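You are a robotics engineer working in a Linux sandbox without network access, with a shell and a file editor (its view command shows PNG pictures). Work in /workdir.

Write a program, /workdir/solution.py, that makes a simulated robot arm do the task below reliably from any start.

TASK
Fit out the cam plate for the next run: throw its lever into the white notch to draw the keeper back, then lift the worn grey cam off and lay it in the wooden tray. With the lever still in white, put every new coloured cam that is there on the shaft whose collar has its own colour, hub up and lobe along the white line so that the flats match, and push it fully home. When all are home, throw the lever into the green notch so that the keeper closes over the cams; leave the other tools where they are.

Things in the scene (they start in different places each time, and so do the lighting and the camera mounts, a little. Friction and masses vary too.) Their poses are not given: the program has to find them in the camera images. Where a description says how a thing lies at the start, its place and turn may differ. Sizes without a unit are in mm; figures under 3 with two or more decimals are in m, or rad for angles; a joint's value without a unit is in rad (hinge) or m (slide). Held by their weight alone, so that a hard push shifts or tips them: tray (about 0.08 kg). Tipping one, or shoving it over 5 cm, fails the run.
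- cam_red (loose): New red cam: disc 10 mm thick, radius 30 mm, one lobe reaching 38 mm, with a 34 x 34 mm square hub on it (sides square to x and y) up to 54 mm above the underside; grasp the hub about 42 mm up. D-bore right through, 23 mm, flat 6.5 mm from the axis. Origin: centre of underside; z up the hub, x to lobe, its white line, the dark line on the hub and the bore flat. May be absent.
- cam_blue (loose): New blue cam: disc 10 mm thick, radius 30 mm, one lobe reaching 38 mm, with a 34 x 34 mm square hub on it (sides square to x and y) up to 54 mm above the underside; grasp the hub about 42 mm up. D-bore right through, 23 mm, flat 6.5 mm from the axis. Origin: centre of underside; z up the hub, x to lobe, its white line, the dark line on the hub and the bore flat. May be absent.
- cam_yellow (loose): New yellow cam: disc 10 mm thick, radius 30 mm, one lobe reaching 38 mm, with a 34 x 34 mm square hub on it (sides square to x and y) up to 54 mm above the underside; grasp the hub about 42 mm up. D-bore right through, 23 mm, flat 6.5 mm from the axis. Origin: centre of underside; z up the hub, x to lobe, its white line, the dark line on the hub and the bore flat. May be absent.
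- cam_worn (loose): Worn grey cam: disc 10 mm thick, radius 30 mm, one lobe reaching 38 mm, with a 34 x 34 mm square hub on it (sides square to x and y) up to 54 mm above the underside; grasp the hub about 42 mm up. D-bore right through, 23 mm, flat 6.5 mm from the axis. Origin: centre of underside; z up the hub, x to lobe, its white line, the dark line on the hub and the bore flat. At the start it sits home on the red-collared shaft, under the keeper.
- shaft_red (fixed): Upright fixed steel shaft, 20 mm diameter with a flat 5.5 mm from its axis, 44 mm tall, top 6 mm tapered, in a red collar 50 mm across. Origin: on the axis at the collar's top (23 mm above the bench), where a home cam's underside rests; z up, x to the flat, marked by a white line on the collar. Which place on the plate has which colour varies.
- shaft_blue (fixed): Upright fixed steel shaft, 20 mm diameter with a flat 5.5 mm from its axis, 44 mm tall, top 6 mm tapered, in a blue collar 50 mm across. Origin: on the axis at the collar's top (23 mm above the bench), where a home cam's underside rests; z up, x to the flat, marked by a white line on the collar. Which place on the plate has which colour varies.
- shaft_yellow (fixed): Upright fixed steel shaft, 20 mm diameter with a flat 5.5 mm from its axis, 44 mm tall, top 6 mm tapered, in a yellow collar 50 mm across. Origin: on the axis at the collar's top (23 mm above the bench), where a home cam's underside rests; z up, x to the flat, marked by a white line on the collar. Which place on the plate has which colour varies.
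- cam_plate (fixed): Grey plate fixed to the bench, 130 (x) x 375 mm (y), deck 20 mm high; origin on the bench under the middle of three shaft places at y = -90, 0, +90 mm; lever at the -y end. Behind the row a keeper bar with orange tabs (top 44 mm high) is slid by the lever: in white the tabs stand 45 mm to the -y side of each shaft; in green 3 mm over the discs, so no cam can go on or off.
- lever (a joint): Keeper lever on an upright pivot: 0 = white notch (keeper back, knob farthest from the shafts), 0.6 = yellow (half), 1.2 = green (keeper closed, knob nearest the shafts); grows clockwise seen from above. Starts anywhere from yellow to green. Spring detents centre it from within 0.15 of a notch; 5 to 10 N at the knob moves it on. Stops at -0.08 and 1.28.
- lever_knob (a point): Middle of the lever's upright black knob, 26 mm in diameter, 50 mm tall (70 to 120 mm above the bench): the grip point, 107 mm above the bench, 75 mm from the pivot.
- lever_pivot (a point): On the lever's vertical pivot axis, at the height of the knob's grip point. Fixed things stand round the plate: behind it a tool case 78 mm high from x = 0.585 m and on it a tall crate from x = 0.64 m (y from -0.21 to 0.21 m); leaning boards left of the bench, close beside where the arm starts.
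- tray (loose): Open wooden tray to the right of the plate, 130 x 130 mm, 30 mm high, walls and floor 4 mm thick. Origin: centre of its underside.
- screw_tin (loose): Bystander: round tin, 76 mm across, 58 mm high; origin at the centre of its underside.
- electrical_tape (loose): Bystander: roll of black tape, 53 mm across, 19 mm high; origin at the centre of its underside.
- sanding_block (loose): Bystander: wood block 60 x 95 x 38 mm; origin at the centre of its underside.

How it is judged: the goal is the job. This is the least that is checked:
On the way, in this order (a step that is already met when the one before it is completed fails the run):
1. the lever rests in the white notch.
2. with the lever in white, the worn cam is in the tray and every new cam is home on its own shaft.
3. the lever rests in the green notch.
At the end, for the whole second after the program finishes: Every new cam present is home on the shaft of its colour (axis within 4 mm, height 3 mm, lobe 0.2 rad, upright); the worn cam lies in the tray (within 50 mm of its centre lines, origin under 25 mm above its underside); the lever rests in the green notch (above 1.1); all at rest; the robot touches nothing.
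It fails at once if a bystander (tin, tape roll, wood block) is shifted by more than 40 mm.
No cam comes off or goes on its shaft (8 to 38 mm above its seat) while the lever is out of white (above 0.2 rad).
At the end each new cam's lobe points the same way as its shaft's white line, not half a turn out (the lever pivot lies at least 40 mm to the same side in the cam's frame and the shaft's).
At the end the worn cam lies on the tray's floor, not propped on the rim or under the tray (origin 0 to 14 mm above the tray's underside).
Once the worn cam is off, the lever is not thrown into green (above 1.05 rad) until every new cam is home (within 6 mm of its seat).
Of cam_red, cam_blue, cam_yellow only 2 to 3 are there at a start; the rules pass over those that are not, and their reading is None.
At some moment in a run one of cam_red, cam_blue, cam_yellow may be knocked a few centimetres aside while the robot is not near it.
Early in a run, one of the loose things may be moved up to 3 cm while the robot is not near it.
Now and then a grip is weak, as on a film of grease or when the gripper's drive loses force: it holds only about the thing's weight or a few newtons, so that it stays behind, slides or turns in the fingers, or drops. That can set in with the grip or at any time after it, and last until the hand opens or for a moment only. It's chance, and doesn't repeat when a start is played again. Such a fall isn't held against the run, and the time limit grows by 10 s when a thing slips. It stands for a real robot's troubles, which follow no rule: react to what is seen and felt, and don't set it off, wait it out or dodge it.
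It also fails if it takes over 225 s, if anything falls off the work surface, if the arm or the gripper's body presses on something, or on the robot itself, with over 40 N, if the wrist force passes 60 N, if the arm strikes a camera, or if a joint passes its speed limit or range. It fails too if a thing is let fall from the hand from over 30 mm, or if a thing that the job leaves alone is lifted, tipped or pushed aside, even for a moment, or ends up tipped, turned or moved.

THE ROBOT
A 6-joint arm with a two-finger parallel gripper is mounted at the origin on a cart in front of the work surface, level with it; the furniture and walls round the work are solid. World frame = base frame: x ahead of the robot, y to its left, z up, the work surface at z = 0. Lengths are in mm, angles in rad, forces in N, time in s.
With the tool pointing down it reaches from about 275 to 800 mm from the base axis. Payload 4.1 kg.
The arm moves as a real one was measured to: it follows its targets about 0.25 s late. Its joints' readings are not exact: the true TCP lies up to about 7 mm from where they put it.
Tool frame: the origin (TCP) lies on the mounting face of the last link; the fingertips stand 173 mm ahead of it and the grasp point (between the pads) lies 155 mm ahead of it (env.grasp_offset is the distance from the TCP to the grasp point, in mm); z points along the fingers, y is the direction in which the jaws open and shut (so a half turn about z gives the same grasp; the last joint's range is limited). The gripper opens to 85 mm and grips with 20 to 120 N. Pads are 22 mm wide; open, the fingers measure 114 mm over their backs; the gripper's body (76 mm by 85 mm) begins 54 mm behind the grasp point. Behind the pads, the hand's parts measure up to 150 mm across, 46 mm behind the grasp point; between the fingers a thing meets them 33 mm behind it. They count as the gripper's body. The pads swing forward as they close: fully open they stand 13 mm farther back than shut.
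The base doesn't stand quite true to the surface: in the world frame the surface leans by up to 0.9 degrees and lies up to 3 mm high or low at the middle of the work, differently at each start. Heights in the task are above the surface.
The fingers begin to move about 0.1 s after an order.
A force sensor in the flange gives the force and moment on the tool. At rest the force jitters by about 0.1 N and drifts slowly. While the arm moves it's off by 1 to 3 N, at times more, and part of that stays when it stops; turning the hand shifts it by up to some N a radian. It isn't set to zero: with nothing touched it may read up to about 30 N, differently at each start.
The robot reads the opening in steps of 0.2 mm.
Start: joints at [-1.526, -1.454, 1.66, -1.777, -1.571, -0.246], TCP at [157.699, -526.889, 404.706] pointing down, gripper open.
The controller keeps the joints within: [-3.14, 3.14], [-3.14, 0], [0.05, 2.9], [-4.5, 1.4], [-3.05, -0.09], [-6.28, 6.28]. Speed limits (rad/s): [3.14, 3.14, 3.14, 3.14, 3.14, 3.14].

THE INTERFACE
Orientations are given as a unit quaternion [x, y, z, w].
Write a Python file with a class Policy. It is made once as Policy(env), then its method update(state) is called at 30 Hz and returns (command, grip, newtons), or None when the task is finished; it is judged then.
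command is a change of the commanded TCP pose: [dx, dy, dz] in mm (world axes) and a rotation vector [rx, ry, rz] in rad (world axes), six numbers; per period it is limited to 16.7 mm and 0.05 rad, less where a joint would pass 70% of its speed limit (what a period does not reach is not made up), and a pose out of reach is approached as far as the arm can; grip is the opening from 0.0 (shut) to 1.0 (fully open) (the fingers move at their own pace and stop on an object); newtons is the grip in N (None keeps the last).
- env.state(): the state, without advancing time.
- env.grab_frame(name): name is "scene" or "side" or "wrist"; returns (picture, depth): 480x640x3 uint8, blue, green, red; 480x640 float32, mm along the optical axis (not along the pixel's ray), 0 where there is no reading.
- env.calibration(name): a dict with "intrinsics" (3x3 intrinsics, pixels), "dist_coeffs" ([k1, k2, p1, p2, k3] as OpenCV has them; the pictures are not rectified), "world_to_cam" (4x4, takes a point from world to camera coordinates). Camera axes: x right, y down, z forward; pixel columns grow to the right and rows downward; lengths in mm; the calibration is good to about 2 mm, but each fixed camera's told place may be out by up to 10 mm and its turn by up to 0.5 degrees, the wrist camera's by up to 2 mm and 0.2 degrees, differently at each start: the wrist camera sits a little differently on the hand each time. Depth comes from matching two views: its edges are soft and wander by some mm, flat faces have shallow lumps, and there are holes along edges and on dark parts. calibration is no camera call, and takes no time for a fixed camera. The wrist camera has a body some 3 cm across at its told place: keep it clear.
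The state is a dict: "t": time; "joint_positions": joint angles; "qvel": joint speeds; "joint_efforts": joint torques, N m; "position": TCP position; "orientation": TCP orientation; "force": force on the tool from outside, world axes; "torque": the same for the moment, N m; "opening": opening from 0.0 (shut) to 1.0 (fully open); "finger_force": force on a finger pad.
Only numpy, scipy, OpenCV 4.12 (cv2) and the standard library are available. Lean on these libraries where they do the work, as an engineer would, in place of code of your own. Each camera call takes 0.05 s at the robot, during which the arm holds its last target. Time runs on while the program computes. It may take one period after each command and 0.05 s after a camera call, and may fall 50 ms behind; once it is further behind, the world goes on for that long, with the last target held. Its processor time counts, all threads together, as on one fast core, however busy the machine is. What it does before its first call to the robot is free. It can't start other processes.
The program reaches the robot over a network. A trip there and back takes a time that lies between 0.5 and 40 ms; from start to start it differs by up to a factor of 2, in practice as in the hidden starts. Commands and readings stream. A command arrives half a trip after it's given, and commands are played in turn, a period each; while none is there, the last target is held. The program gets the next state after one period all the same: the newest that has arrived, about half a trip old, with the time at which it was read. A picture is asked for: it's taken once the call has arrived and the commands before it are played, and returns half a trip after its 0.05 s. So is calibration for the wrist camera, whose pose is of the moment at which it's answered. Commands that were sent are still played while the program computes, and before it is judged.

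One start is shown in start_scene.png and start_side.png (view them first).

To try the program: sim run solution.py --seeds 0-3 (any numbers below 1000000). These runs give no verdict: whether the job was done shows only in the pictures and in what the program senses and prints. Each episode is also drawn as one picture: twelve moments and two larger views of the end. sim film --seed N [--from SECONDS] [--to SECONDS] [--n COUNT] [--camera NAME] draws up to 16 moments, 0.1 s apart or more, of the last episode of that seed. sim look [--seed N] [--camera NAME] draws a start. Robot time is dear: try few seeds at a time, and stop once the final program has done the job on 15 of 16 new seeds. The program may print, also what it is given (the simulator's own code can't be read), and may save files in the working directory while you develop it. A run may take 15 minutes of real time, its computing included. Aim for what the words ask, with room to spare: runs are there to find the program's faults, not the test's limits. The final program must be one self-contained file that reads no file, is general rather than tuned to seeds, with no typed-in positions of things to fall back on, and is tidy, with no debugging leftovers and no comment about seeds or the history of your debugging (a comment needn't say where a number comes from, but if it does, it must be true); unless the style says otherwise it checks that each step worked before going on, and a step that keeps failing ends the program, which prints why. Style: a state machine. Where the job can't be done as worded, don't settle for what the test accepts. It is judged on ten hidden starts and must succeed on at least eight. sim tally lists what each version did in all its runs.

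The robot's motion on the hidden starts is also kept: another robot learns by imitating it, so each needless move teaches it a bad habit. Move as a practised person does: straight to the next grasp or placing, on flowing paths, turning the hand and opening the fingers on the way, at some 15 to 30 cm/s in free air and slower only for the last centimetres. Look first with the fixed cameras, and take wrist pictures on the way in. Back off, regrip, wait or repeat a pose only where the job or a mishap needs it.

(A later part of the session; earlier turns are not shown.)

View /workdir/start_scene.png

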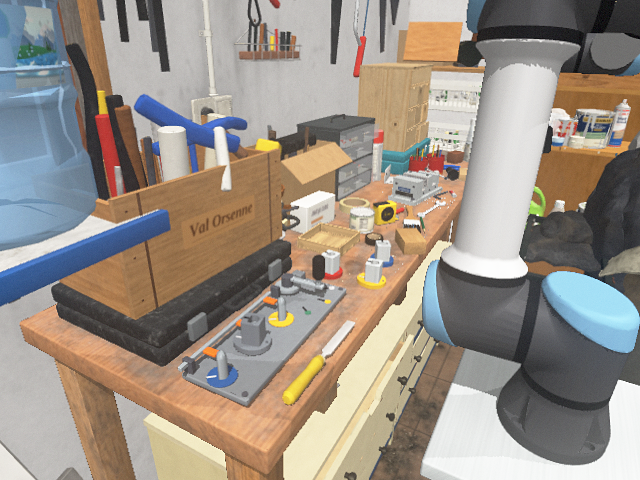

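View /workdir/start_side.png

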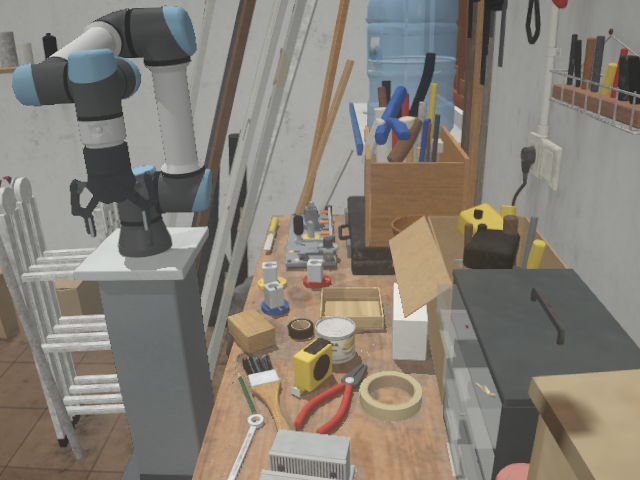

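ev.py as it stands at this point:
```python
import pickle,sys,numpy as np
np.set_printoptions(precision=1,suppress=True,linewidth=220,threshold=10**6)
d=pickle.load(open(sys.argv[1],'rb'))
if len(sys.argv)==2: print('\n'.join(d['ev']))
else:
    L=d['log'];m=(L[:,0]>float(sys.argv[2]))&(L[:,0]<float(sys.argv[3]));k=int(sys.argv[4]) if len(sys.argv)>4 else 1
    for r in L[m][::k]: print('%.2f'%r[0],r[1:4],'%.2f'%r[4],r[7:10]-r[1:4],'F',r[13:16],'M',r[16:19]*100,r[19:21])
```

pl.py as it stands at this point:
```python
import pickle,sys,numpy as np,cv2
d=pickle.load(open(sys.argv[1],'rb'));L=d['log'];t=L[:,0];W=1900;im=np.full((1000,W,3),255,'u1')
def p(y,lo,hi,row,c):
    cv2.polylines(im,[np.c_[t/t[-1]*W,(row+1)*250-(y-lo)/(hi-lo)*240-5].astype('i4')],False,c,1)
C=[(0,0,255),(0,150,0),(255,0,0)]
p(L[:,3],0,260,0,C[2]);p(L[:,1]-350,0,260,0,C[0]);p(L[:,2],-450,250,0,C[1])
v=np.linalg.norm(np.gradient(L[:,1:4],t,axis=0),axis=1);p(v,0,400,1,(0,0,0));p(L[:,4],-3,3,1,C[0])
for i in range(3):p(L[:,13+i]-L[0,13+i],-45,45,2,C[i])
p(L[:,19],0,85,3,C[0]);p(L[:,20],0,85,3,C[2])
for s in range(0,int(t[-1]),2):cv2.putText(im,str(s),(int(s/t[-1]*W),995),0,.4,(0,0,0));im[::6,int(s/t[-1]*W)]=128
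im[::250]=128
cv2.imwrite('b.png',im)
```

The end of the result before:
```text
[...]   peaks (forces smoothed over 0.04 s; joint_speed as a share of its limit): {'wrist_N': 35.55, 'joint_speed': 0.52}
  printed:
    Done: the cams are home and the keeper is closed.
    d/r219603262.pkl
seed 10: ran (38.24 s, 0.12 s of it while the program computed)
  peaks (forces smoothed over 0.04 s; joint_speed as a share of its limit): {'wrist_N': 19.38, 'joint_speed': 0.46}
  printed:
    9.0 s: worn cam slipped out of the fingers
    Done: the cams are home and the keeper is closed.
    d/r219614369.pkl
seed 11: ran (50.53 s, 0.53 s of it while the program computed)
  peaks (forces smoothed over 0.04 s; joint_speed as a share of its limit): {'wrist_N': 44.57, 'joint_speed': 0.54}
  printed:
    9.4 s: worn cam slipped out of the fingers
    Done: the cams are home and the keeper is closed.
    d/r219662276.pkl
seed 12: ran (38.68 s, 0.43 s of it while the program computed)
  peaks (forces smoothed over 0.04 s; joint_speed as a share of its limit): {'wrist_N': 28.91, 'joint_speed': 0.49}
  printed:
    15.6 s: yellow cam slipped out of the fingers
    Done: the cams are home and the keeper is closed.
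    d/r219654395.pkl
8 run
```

```bash
cd /workdir; python3 ev.py d/r219525082.pkl | sed -n '/^2[3-9]\./,/^36/p'; python3 ev.py d/r219525082.pkl 26 31 3; python3 ev.py d/r219662276.pkl | sed -n '/^[6-9]\./,/^17/p' | head -50;  python3 ev.py d/r219654395.pkl | grep -E '^1[4-9]'; python3 ev.py d/r219654395.pkl 14.7 16; python3 pl.py d/r219662276.pkl; cp b.png c.png;  python3 pl.py d/r219603262.pkl
cat > pk.py <<'E'
import pickle,sys,numpy as np
N=["survey","griplever","throw","next","pick","tray","carry","push","x","x","x","x","x","x"]
for fn in sys.argv[1:]:
    L=pickle.load(open(fn,'rb'))['log'];y=L[:,4];c,s=np.cos(y),np.sin(y)
    F=np.c_[c*L[:,13]+s*L[:,14],-s*L[:,13]+c*L[:,14],L[:,15]];F-=F[:5].mean(0);n=np.linalg.norm(F,axis=1)
    seg=np.split(np.arange(len(L)),np.flatnonzero(np.diff(L[:,-1]))+1)
    print(fn,*['%s@%.1f%s'%(N[int(L[k[0],-1])],L[j,0],F[j].round().astype(int)) for k in seg if n[j:=k[n[k].argmax()]]>19])
E
python3 pk.py $(grep -o 'd/r.*pkl' out.txt)
```

View /workdir/c.png

```text
23.84  look 14 [ 441. -179.  157.]
23.84   job True (438.4 -204.1 4.1 y0.213 t0.010)
26.41 >> carry to shaft blue
26.98 >> find cam blue
27.95  look 15 [ 438. -204.  193.]
27.95   cams ['blue'] {'blue': '(438.1 -202.1 4.4 y0.225 t0.003)'}
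27.95 >> pick blue
28.02  look 16 [ 438. -204.  193.]
28.02   job True (438.1 -202.0 4.2 y0.214 t0.002)
29.73 >> carry to shaft blue
30.29 >> find cam blue
31.27  look 17 [ 438. -202.  193.]
31.27   cams ['blue'] {'blue': '(438.6 -202.1 4.4 y0.218 t0.008)'}
31.27 >> pick blue
31.34  look 18 [ 438. -202.  193.]
31.34   job True (438.1 -201.8 4.6 y0.214 t0.001)
33.04 >> carry to shaft blue
35.62  look 19 [478.  88. 144.]
35.62   held True (0.6 -0.8 -42.4 y-1.566 t0.006)
35.62   seat blue True (486.6 112.0 31.0 y-0.397 t0.012)
35.62 >> push home blue
37.70  look 20 [485. 111.  74.]
37.70   home True (0.6 0.3 0.9 y0.001 t0.003) h23.0
37.70 >> next cam blue
37.70 >> grip lever blue
39.01  look 21 [467. -34. 160.]
39.01   lever False [ 454.5 -119.4  126.4] [518.5 -80.3  63. ] -0.018
39.32  look 22 [459. -92. 160.]
39.32   lever True [ 454.6 -118.9  125.9] [518.7 -80.1  63.4] -0.015
40.55 >> throw lever blue
42.37  look 23 [459. -34. 114.]
42.37   lever True [459.5 -35.9 126.6] [519.3 -81.2  64. ] 1.177
42.37 >> withdraw blue
26.01 [ 438.1 -204.3   50.1] 1.78 [-0.1  0.1 -4. ] F [-4.3 -7.  -0.1] M [-17.2  10.7  11.2] [56.  0.]
26.11 [ 438.1 -204.3   47.9] 1.78 [ 0.   0.  -1.8] F [-4.5 -7.3  0.2] M [-17.4  11.9  11.3] [56.  0.]
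26.21 [ 438.1 -204.3   46.9] 1.78 [ 0.  -0.  -0.8] F [-4.8 -6.8  0.1] M [-16.9  11.6  11.6] [51.3  0. ]
26.31 [ 438.1 -204.3   46.4] 1.78 [ 0.  -0.  -0.4] F [-4.8 -6.7  0.1] M [-17.2  11.2  11.2] [36.6  0. ]
26.41 [ 438.2 -204.4   46.5] 1.78 [-0.2  0.1  0.4] F [-5.7 -5.8  7.1] M [12.7 47.5 10.4] [33.4 29.7]
26.51 [ 438.2 -204.4   46.4] 1.78 [-0.2  0.1  7.6] F [-6.  -5.6  7.5] M [18.1 58.6  9.2] [33.4 29.8]
26.61 [ 438.  -204.2   46.9] 1.78 [ 0.1 -0.1 21.5] F [-4.8 -7.  -0.9] M [-16.   14.   11.1] [33.7 14.1]
26.71 [ 437.9 -204.2   50.8] 1.78 [ 0.1 -0.1 36.8] F [-5.1 -6.6 -0.8] M [-18.   17.3  10.9] [33.7  4.7]
26.81 [ 438.  -204.3   59.8] 1.78 [ 0.1 -0.  47. ] F [-5.7 -6.2 -1.1] M [-19.3  20.6  11.3] [33.7  3.4]
26.91 [ 438.2 -204.5   73.6] 1.78 [-0.2  0.2 52.4] F [-4.7 -6.6 -0.7] M [-19.   18.6  10.4] [33.7  2.6]
27.01 [ 438.5 -204.7   90.1] 1.78 [-0.4  0.4 44.5] F [-4.2 -7.1 -0.2] M [-17.1  10.9  11. ] [19.4  0. ]
27.11 [ 438.7 -204.8  107.6] 1.78 [-0.6  0.6 36.3] F [-4.7 -7.1  1.3] M [-16.1  11.2  10.3] [5.1 0. ]
27.21 [ 438.6 -204.8  121.6] 1.78 [-0.6  0.5 38.5] F [-4.1 -7.9  0.2] M [-18.5  11.   12.1] [19.2  0. ]
27.31 [ 438.4 -204.6  133.4] 1.78 [-0.4  0.3 44.4] F [-4.2 -6.8 -0.5] M [-16.3  11.5  10.8] [33.9  0. ]
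27.41 [ 438.4 -204.6  147. ] 1.78 [-0.4  0.3 42.4] F [-4.4 -7.4 -0. ] M [-17.6  11.7  11.1] [48.8  0. ]
27.51 [ 438.5 -204.7  162.1] 1.78 [-0.5  0.4 31.9] F [-4.8 -6.6  0.2] M [-17.1  10.7  10.2] [56.  0.]
27.61 [ 438.6 -204.7  175.5] 1.78 [-0.5  0.4 18.5] F [-4.4 -6.9  1. ] M [-14.9  10.8  10.7] [56.  0.]
27.71 [ 438.4 -204.6  184.7] 1.78 [-0.4  0.3  9.3] F [-4.  -7.1  0.9] M [-16.8   9.4  11. ] [56.  0.]
27.81 [ 438.3 -204.5  189.7] 1.78 [-0.2  0.2  4.4] F [-4.7 -6.9  1. ] M [-17.2  12.3  11.5] [56.  0.]
28.06 [ 438.1 -204.3  193.4] 1.78 [-0.1  1.7 -1.8] F [-4.3 -7.2  0.3] M [-18.2  10.3  11.2] [56.  0.]
28.16 [ 438.1 -204.2  193.7] 1.78 [ -0.1   2.2 -11.9] F [-4.8 -7.1  0.7] M [-19.5  11.5  11.4] [56.  0.]
28.26 [ 438.1 -203.6  192.2] 1.78 [ -0.1   1.6 -27.5] F [-4.3 -6.6  0.9] M [-16.2  10.2  10.9] [56.  0.]
28.36 [ 438.2 -202.9  186.6] 1.78 [ -0.2   0.9 -41.4] F [-4.1 -7.2  1.2] M [-16.6   9.7  11.2] [56.  0.]
28.46 [ 438.4 -202.6  175.6] 1.78 [ -0.3   0.6 -49.9] F [-5.6 -6.8  0.9] M [-14.8  11.2  12. ] [56.  0.]
28.56 [ 438.5 -202.6  160.3] 1.78 [ -0.5   0.6 -52.5] F [-4.5 -6.4  0.8] M [-14.4   9.5  10.9] [56.  0.]
28.66 [ 438.6 -202.6  142.8] 1.78 [ -0.6   0.6 -51.8] F [-5.5 -7.7 -0.1] M [-16.2  10.7  11.4] [56.  0.]
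28.76 [ 438.6 -202.6  125. ] 1.78 [ -0.6   0.6 -50.5] F [-4.1 -7.2  0.9] M [-15.6   9.3  10.9] [56.  0.]
28.86 [ 438.6 -202.5  107.6] 1.78 [ -0.6   0.6 -49.6] F [-4.9 -7.2  0.2] M [-16.3   9.6  11.4] [56.  0.]
28.96 [ 438.6 -202.5   90.5] 1.78 [ -0.6   0.6 -41.9] F [-4.6 -7.3  0.7] M [-15.7  10.2  10.7] [56.  0.]
29.06 [ 438.5 -202.5   74.2] 1.78 [ -0.5   0.5 -28. ] F [-4.1 -6.7  1.1] M [-15.   10.   10.4] [56.  0.]
29.16 [ 438.3 -202.3   61.4] 1.78 [ -0.3   0.3 -15.2] F [-4.4 -7.3 -0.5] M [-16.9   9.8  11.5] [56.  0.]
29.26 [ 438.1 -202.1   53.6] 1.78 [-0.1  0.1 -7.4] F [-4.2 -6.7  0.2] M [-15.2   9.6  10.7] [56.  0.]
29.36 [ 438.1 -202.1   49.7] 1.78 [-0.1  0.1 -3.5] F [-4.5 -7.1  0.6] M [-15.7  10.3  11.5] [56.  0.]
29.46 [ 438.  -202.    47.8] 1.78 [-0.   0.  -1.5] F [-4.3 -6.3  0.4] M [-16.1   8.6  11.3] [56.  0.]
29.56 [ 438.  -202.    46.9] 1.78 [-0.   0.  -0.7] F [-4.3 -6.8  0.5] M [-15.8   9.7  11.3] [46.6  0. ]
29.66 [ 438.1 -202.1   46.7] 1.78 [-0.1  0.1 -0.4] F [-3.6 -9.3  2.8] M [-53.  -18.   11.3] [33.4 28.7]
29.76 [ 438.2 -202.1   46.7] 1.78 [-0.2  0.2  2. ] F [-6.5 -6.4  6.8] M [ 9.7 30.  12.8] [33.4 29.7]
29.86 [ 438.2 -202.1   46.7] 1.78 [-0.2  0.1 11.5] F [-4.3 -7.1  1.8] M [-23.  -20.7  10.5] [33.4 29.1]
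29.96 [ 437.9 -201.9   47.9] 1.78 [ 0.1 -0.1 27.1] F [-4.2 -6.8 -0.7] M [-13.1   0.5  10.6] [33.7  8.4]
30.06 [ 437.9 -201.9   53.4] 1.78 [ 0.1 -0.1 40.8] F [-4.1 -6.2 -1.2] M [-15.8   7.   10.8] [33.7  6.7]
30.16 [ 438.  -202.    64.1] 1.78 [-0.   0.1 49.2] F [-4.9 -7.6 -0.3] M [-14.2  12.5  12.1] [33.7  4.7]
30.26 [ 438.3 -202.3   79. ] 1.78 [-0.3  0.3 53.5] F [-4.3 -7.   0.4] M [-16.1  10.2  11.4] [29.4  0. ]
30.36 [ 438.5 -202.4   96.2] 1.78 [-0.5  0.4 41. ] F [-4.1 -7.7 -0.6] M [-16.7   8.   10.8] [13.4  0. ]
30.46 [ 438.7 -202.6  112.9] 1.78 [-0.7  0.6 35.8] F [-4.9 -6.8  1.5] M [-16.7  10.9  11.7] [8.7 0. ]
30.56 [ 438.5 -202.4  125.7] 1.78 [-0.5  0.4 40.8] F [-4.4 -7.3  0.9] M [-16.2  10.8  11.9] [23.4  0. ]
30.66 [ 438.4 -202.3  137.8] 1.78 [-0.3  0.3 44.8] F [-4.  -6.4  0.2] M [-14.7  10.7  11.3] [38.3  0. ]
30.76 [ 438.4 -202.3  152.2] 1.78 [-0.4  0.3 39.7] F [-4.8 -7.2  0. ] M [-16.7  10.2  11.5] [53.3  0. ]
30.86 [ 438.5 -202.4  167.1] 1.78 [-0.5  0.4 27.1] F [-4.3 -7.8  1. ] M [-17.2   8.9  11. ] [56.  0.]
30.96 [ 438.5 -202.4  179.3] 1.78 [-0.5  0.4 14.9] F [-4.3 -7.5  0.5] M [-16.9   9.6  11.3] [56.  0.]
6.56  look 6 [456.  66. 152.]
6.56   cams [] {}
6.56   job False (474.4 195.4 16.9 y-0.119 t0.006)
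6.56   seat blue True (459.0 8.3 22.8 y0.018 t0.019)
6.56   seat yellow True (468.7 101.3 21.4 y0.310 t0.019)
7.17  look 7 [473. 179. 122.]
7.17   cams ['worn'] {'worn': '(478.3 188.1 21.5 y-0.693 t0.036)'}
7.17   job True (478.3 188.1 21.5 y-0.693 t0.036)
7.17   seat blue True (459.8 8.4 24.1 y0.018 t0.019)
7.17   seat yellow True (468.4 98.5 22.9 y0.430 t0.019)
8.83 >> lay in tray worn
9.37 >> find cam worn
10.23  look 8 [477. 181. 187.]
10.23   cams ['worn'] {'worn': '(475.9 186.9 21.6 y-0.679 t0.034)'}
10.23 >> pick worn
10.29  look 9 [477. 181. 188.]
10.29   job True (475.8 187.6 21.7 y-0.686 t0.018)
10.29   seat blue True (458.6 8.8 24.1 y-0.063 t0.018)
10.29   seat yellow True (467.4 98.7 22.9 y0.369 t0.018)
11.89 >> lay in tray worn
14.32  look 10 [ 516. -241.  179.]
14.32   cams [] {}
14.32   tray True (571.5 -381.5 -2.8 y-0.098 t0.006) (569.0 -390.0 4.4 y-0.098 t0.018)
14.88  look 11 [ 554. -365.  152.]
14.88   held True (-0.9 -1.3 -43.0 y0.004 t0.005)
14.88   tray True (569.0 -390.0 4.4 y-0.098 t0.018) (569.5 -389.5 4.5 y-0.098 t0.018)
16.42  look 12 [ 562. -387.   50.]
16.42 >> next cam worn
16.42 >> pick red
18.38  look 13 [ 391. -200.  105.]
18.38   cams ['red'] {'red': '(384.3 -208.0 -0.2 y-0.070 t0.025)'}
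18.38   job True (384.3 -208.0 -0.2 y-0.070 t0.025)
19.85 >> carry to shaft red
22.81  look 14 [458. 200. 134.]
22.81   held True (0.3 -1.6 -42.6 y0.003 t0.001)
22.81   seat red True (476.3 189.2 22.4 y-0.669 t0.018)
22.81 >> push home red
25.77  look 15 [477. 191.  59.]
25.77   home True (0.1 -0.1 -0.5 y0.001 t0.004) h23.0
25.77 >> next cam red
25.77 >> pick yellow
28.01  look 16 [ 512. -145.  116.]
28.01   cams [] {}
28.01   job False (518.3 -221.7 -3.8 y0.000 t0.006)
28.38  look 17 [ 517. -204.  111.]
28.38   cams ['yellow'] {'yellow': '(548.6 -236.8 2.0 y0.525 t0.018)'}
28.38   job True (548.6 -236.8 2.0 y0.525 t0.018)
30.57 >> carry to shaft yellow
32.94  look 18 [486. 105. 133.]
32.94   held True (-2.3 -1.8 -42.7 y3.141 t0.005)
15.09 >> carry to shaft yellow
15.62 >> find cam yellow
16.58  look 12 [ 509. -246.  196.]
16.58   cams ['yellow', 'worn', 'red'] {'red': '(454.4 -278.5 7.5 y-0.676 t0.038)', 'yellow': '(511.1 -255.5 7.7 y0.534 t0.008)'}
16.58 >> pick yellow
16.70  look 13 [ 509. -246.  197.]
16.70   job True (511.7 -255.8 7.9 y0.525 t0.021)
18.40 >> carry to shaft yellow
14.72 [ 509.8 -253.9   53.2] 0.53 [ 0.  -0.  -3.9] F [ 4.4  5.  -1.4] M [-20.2  18.8 -18.9] [56.  0.]
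14.76 [ 509.8 -253.9   52.3] 0.53 [ 0. -0. -3.] F [ 4.8  4.1 -1.5] M [-20.4  20.9 -20.3] [56.  0.]
14.79 [ 509.8 -253.9   51.6] 0.53 [ 0.  -0.  -2.3] F [ 4.6  4.5 -1.2] M [-21.2  20.2 -20. ] [56.  0.]
14.82 [ 509.8 -253.9   51.1] 0.53 [ 0.  -0.  -1.8] F [ 4.6  4.5 -0.7] M [-19.4  20.5 -19.9] [56.  0.]
14.86 [ 509.8 -253.9   50.7] 0.53 [ 0.  -0.  -1.4] F [ 4.1  4.5 -0.7] M [-20.6  19.5 -19.2] [54.6  0. ]
14.89 [ 509.8 -253.9   50.4] 0.53 [ 0. -0. -1.] F [ 3.9  4.6 -1. ] M [-21.8  18.3 -19.3] [50.2  0. ]
14.93 [ 509.8 -253.9   50.1] 0.53 [ 0.  -0.  -0.8] F [ 4.   4.4 -0.7] M [-20.3  18.2 -17.8] [45.3  0. ]
14.96 [ 509.8 -253.9   49.9] 0.53 [ 0.  -0.  -0.6] F [ 4.   4.3 -1.2] M [-19.9  17.6 -17.5] [40.4  0. ]
14.99 [ 509.8 -253.8   49.8] 0.53 [ 0.  -0.  -0.5] F [ 4.3  4.2 -1. ] M [-22.2  19.2 -18.8] [35.4  0. ]
15.03 [ 510.  -254.    49.9] 0.53 [-0.1  0.1 -0.6] F [ 4.6  4.6 -1.6] M [ -8.5  13.5 -18.8] [33.4 28.9]
15.06 [ 510.  -254.    49.8] 0.53 [-0.1  0.1 -0.5] F [3.3 4.7 4.9] M [  4.5  53.3 -18.8] [33.4 29.8]
15.09 [ 510.  -254.    49.8] 0.53 [-0.1  0.1  0.3] F [2.8 4.9 5.2] M [ 17.9  63.2 -19. ] [33.4 29.8]
15.12 [ 510.  -254.    49.8] 0.53 [-0.1  0.1  2. ] F [2.8 5.1 5.5] M [ 19.9  67.2 -18.3] [33.4 29.8]
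15.16 [ 510.  -254.    49.8] 0.53 [-0.1  0.1  4.4] F [2.6 5.2 5.8] M [ 22.8  70.6 -17.9] [33.4 29.9]
15.19 [ 510.  -254.    49.8] 0.53 [-0.2  0.1  7.7] F [2.9 5.1 4.9] M [ 16.2  62.6 -17.7] [33.4 29.8]
15.22 [ 510.  -254.    49.8] 0.53 [-0.1  0.1 11.8] F [ 4.5  3.9 -0.1] M [-22.5   9.8 -18.2] [33.4 29.2]
15.26 [ 509.9 -253.9   50. ] 0.53 [-0.   0.  16.6] F [ 4.   4.2 -3.1] M [-21.7  17.4 -18.3] [33.4 28.8]
15.29 [ 509.8 -253.8   50.3] 0.53 [ 0.1 -0.1 22. ] F [ 4.1  4.1 -3.2] M [-19.9  20.  -18.6] [33.7 12.6]
15.32 [ 509.7 -253.8   51.2] 0.53 [ 0.1 -0.1 27.6] F [ 4.5  4.3 -2.7] M [-17.3  22.4 -20.7] [33.7  5.2]
15.36 [ 509.7 -253.8   52.7] 0.53 [ 0.1 -0.1 32.7] F [ 4.4  4.7 -3. ] M [-20.4  21.4 -19.4] [33.7  4. ]
15.39 [ 509.7 -253.8   54.7] 0.53 [ 0.1 -0.1 37.3] F [ 4.6  5.1 -2.6] M [-15.6  25.2 -20. ] [33.7  3.7]
15.43 [ 509.7 -253.8   57.3] 0.53 [ 0.1 -0.1 41.3] F [ 4.3  5.  -3. ] M [-13.7  23.7 -19.1] [33.7  3.4]
15.46 [ 509.8 -253.8   60.6] 0.53 [ 0.1 -0.1 44.6] F [ 4.4  5.1 -2.3] M [-14.6  24.6 -19.6] [33.7  3. ]
15.49 [ 509.8 -253.8   64.4] 0.53 [-0.1  0.7 47.3] F [ 4.1  5.4 -2.4] M [-15.5  24.7 -19.6] [33.7  2.6]
15.53 [ 509.9 -253.9   68.8] 0.53 [-0.4  2.4 49.5] F [ 4.   4.4 -2.1] M [-13.4  22.3 -16.8] [33.7  2.2]
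15.56 [ 510.  -253.9   73.7] 0.53 [-0.9  4.8 51.2] F [ 4.   5.1 -2.3] M [-16.7  22.3 -18.4] [33.7  1.6]
15.59 [ 510.  -254.    78.9] 0.53 [-1.6  8.  52.5] F [ 4.4  5.3 -2. ] M [-26.4  17.4 -18.8] [32.1  0. ]
15.62 [ 510.1 -254.    84.5] 0.53 [-1.6  8.  47.8] F [ 3.7  3.9 -1.7] M [-27.2  16.3 -17.1] [26.8  0. ]
15.66 [ 510.1 -253.8   90.2] 0.53 [-1.7  7.8 43.7] F [ 4.6  3.9 -0.8] M [-28.4  20.1 -21.6] [21.6  0. ]
15.69 [ 510.1 -253.2   96.2] 0.53 [-1.6  7.2 40.2] F [ 3.7  3.9 -1.5] M [-28.2  16.  -17.6] [16.3  0. ]
15.72 [ 510.  -252.4  102.2] 0.53 [-1.5  6.4 37.5] F [ 4.3  4.  -1.6] M [-26.3  18.8 -19. ] [10.9  0. ]
15.76 [ 509.9 -251.5  107.8] 0.53 [-1.4  5.5 36. ] F [ 3.9  4.6 -1.4] M [-23.1  17.  -17.9] [9.6 0. ]
15.79 [ 509.8 -250.6  112.9] 0.52 [-1.3  4.6 35.8] F [ 4.8  4.9 -1. ] M [-21.5  20.5 -20.6] [14.  0.]
15.82 [ 509.6 -249.7  117.5] 0.52 [-1.1  3.7 37. ] F [ 4.1  4.5 -1.7] M [-24.6  19.7 -20.1] [19.  0.]
15.86 [ 509.4 -249.   121.7] 0.52 [-1.   3.  39.4] F [ 3.1  4.4 -1.3] M [-20.   15.4 -15.4] [23.9  0. ]
15.89 [ 509.3 -248.4  125.8] 0.52 [-0.8  2.4 41.9] F [ 4.   4.9 -1.7] M [-22.4  18.7 -18.6] [28.8  0. ]
15.93 [ 509.1 -247.9  129.8] 0.52 [-0.7  1.9 44.4] F [ 3.8  4.7 -1.4] M [-20.8  17.7 -16.9] [33.9  0. ]
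15.96 [ 509.  -247.5  134.1] 0.52 [-0.6  1.5 46. ] F [ 4.2  4.6 -0.6] M [-19.1  19.4 -18.8] [38.8  0. ]
15.99 [ 508.9 -247.2  138.6] 0.52 [-0.5  1.2 46.4] F [ 4.1  4.7 -1.8] M [-20.9  18.2 -17.6] [43.7  0. ]
d/r219468713.pkl throw@5.6[ 15  -8 -15] throw@33.4[-27 -11  17]
d/r219483581.pkl griplever@3.9[-9 10 14] throw@42.6[-29   8  24]
d/r219525082.pkl push@21.4[-12  -1  17] push@37.5[-13   7  26] throw@41.4[-20  -3  13]
d/r219493471.pkl throw@5.6[ 30  -7 -13] throw@32.7[-12   4  20]
d/r219603262.pkl throw@4.0[-11  13  10] pick@7.5[-7 34 25] tray@7.7[-9 29 23] push@19.5[-7  9 16] push@27.6[-7  0 19] griplever@30.7[-8 14 13] throw@31.6[-34  10  21]
d/r219614369.pkl throw@5.5[ 17  -8 -14] push@31.6[11  0 16] throw@35.8[ 20   8 -10]
d/r219662276.pkl throw@4.7[ 22   1 -14] pick@11.8[ 0 32  3] tray@12.1[ 1 26 -6] push@34.9[ 9 -5 17] throw@47.5[-33   9  31]
d/r219654395.pkl throw@4.8[27 -3 -9] throw@35.5[-15   1  19]
```

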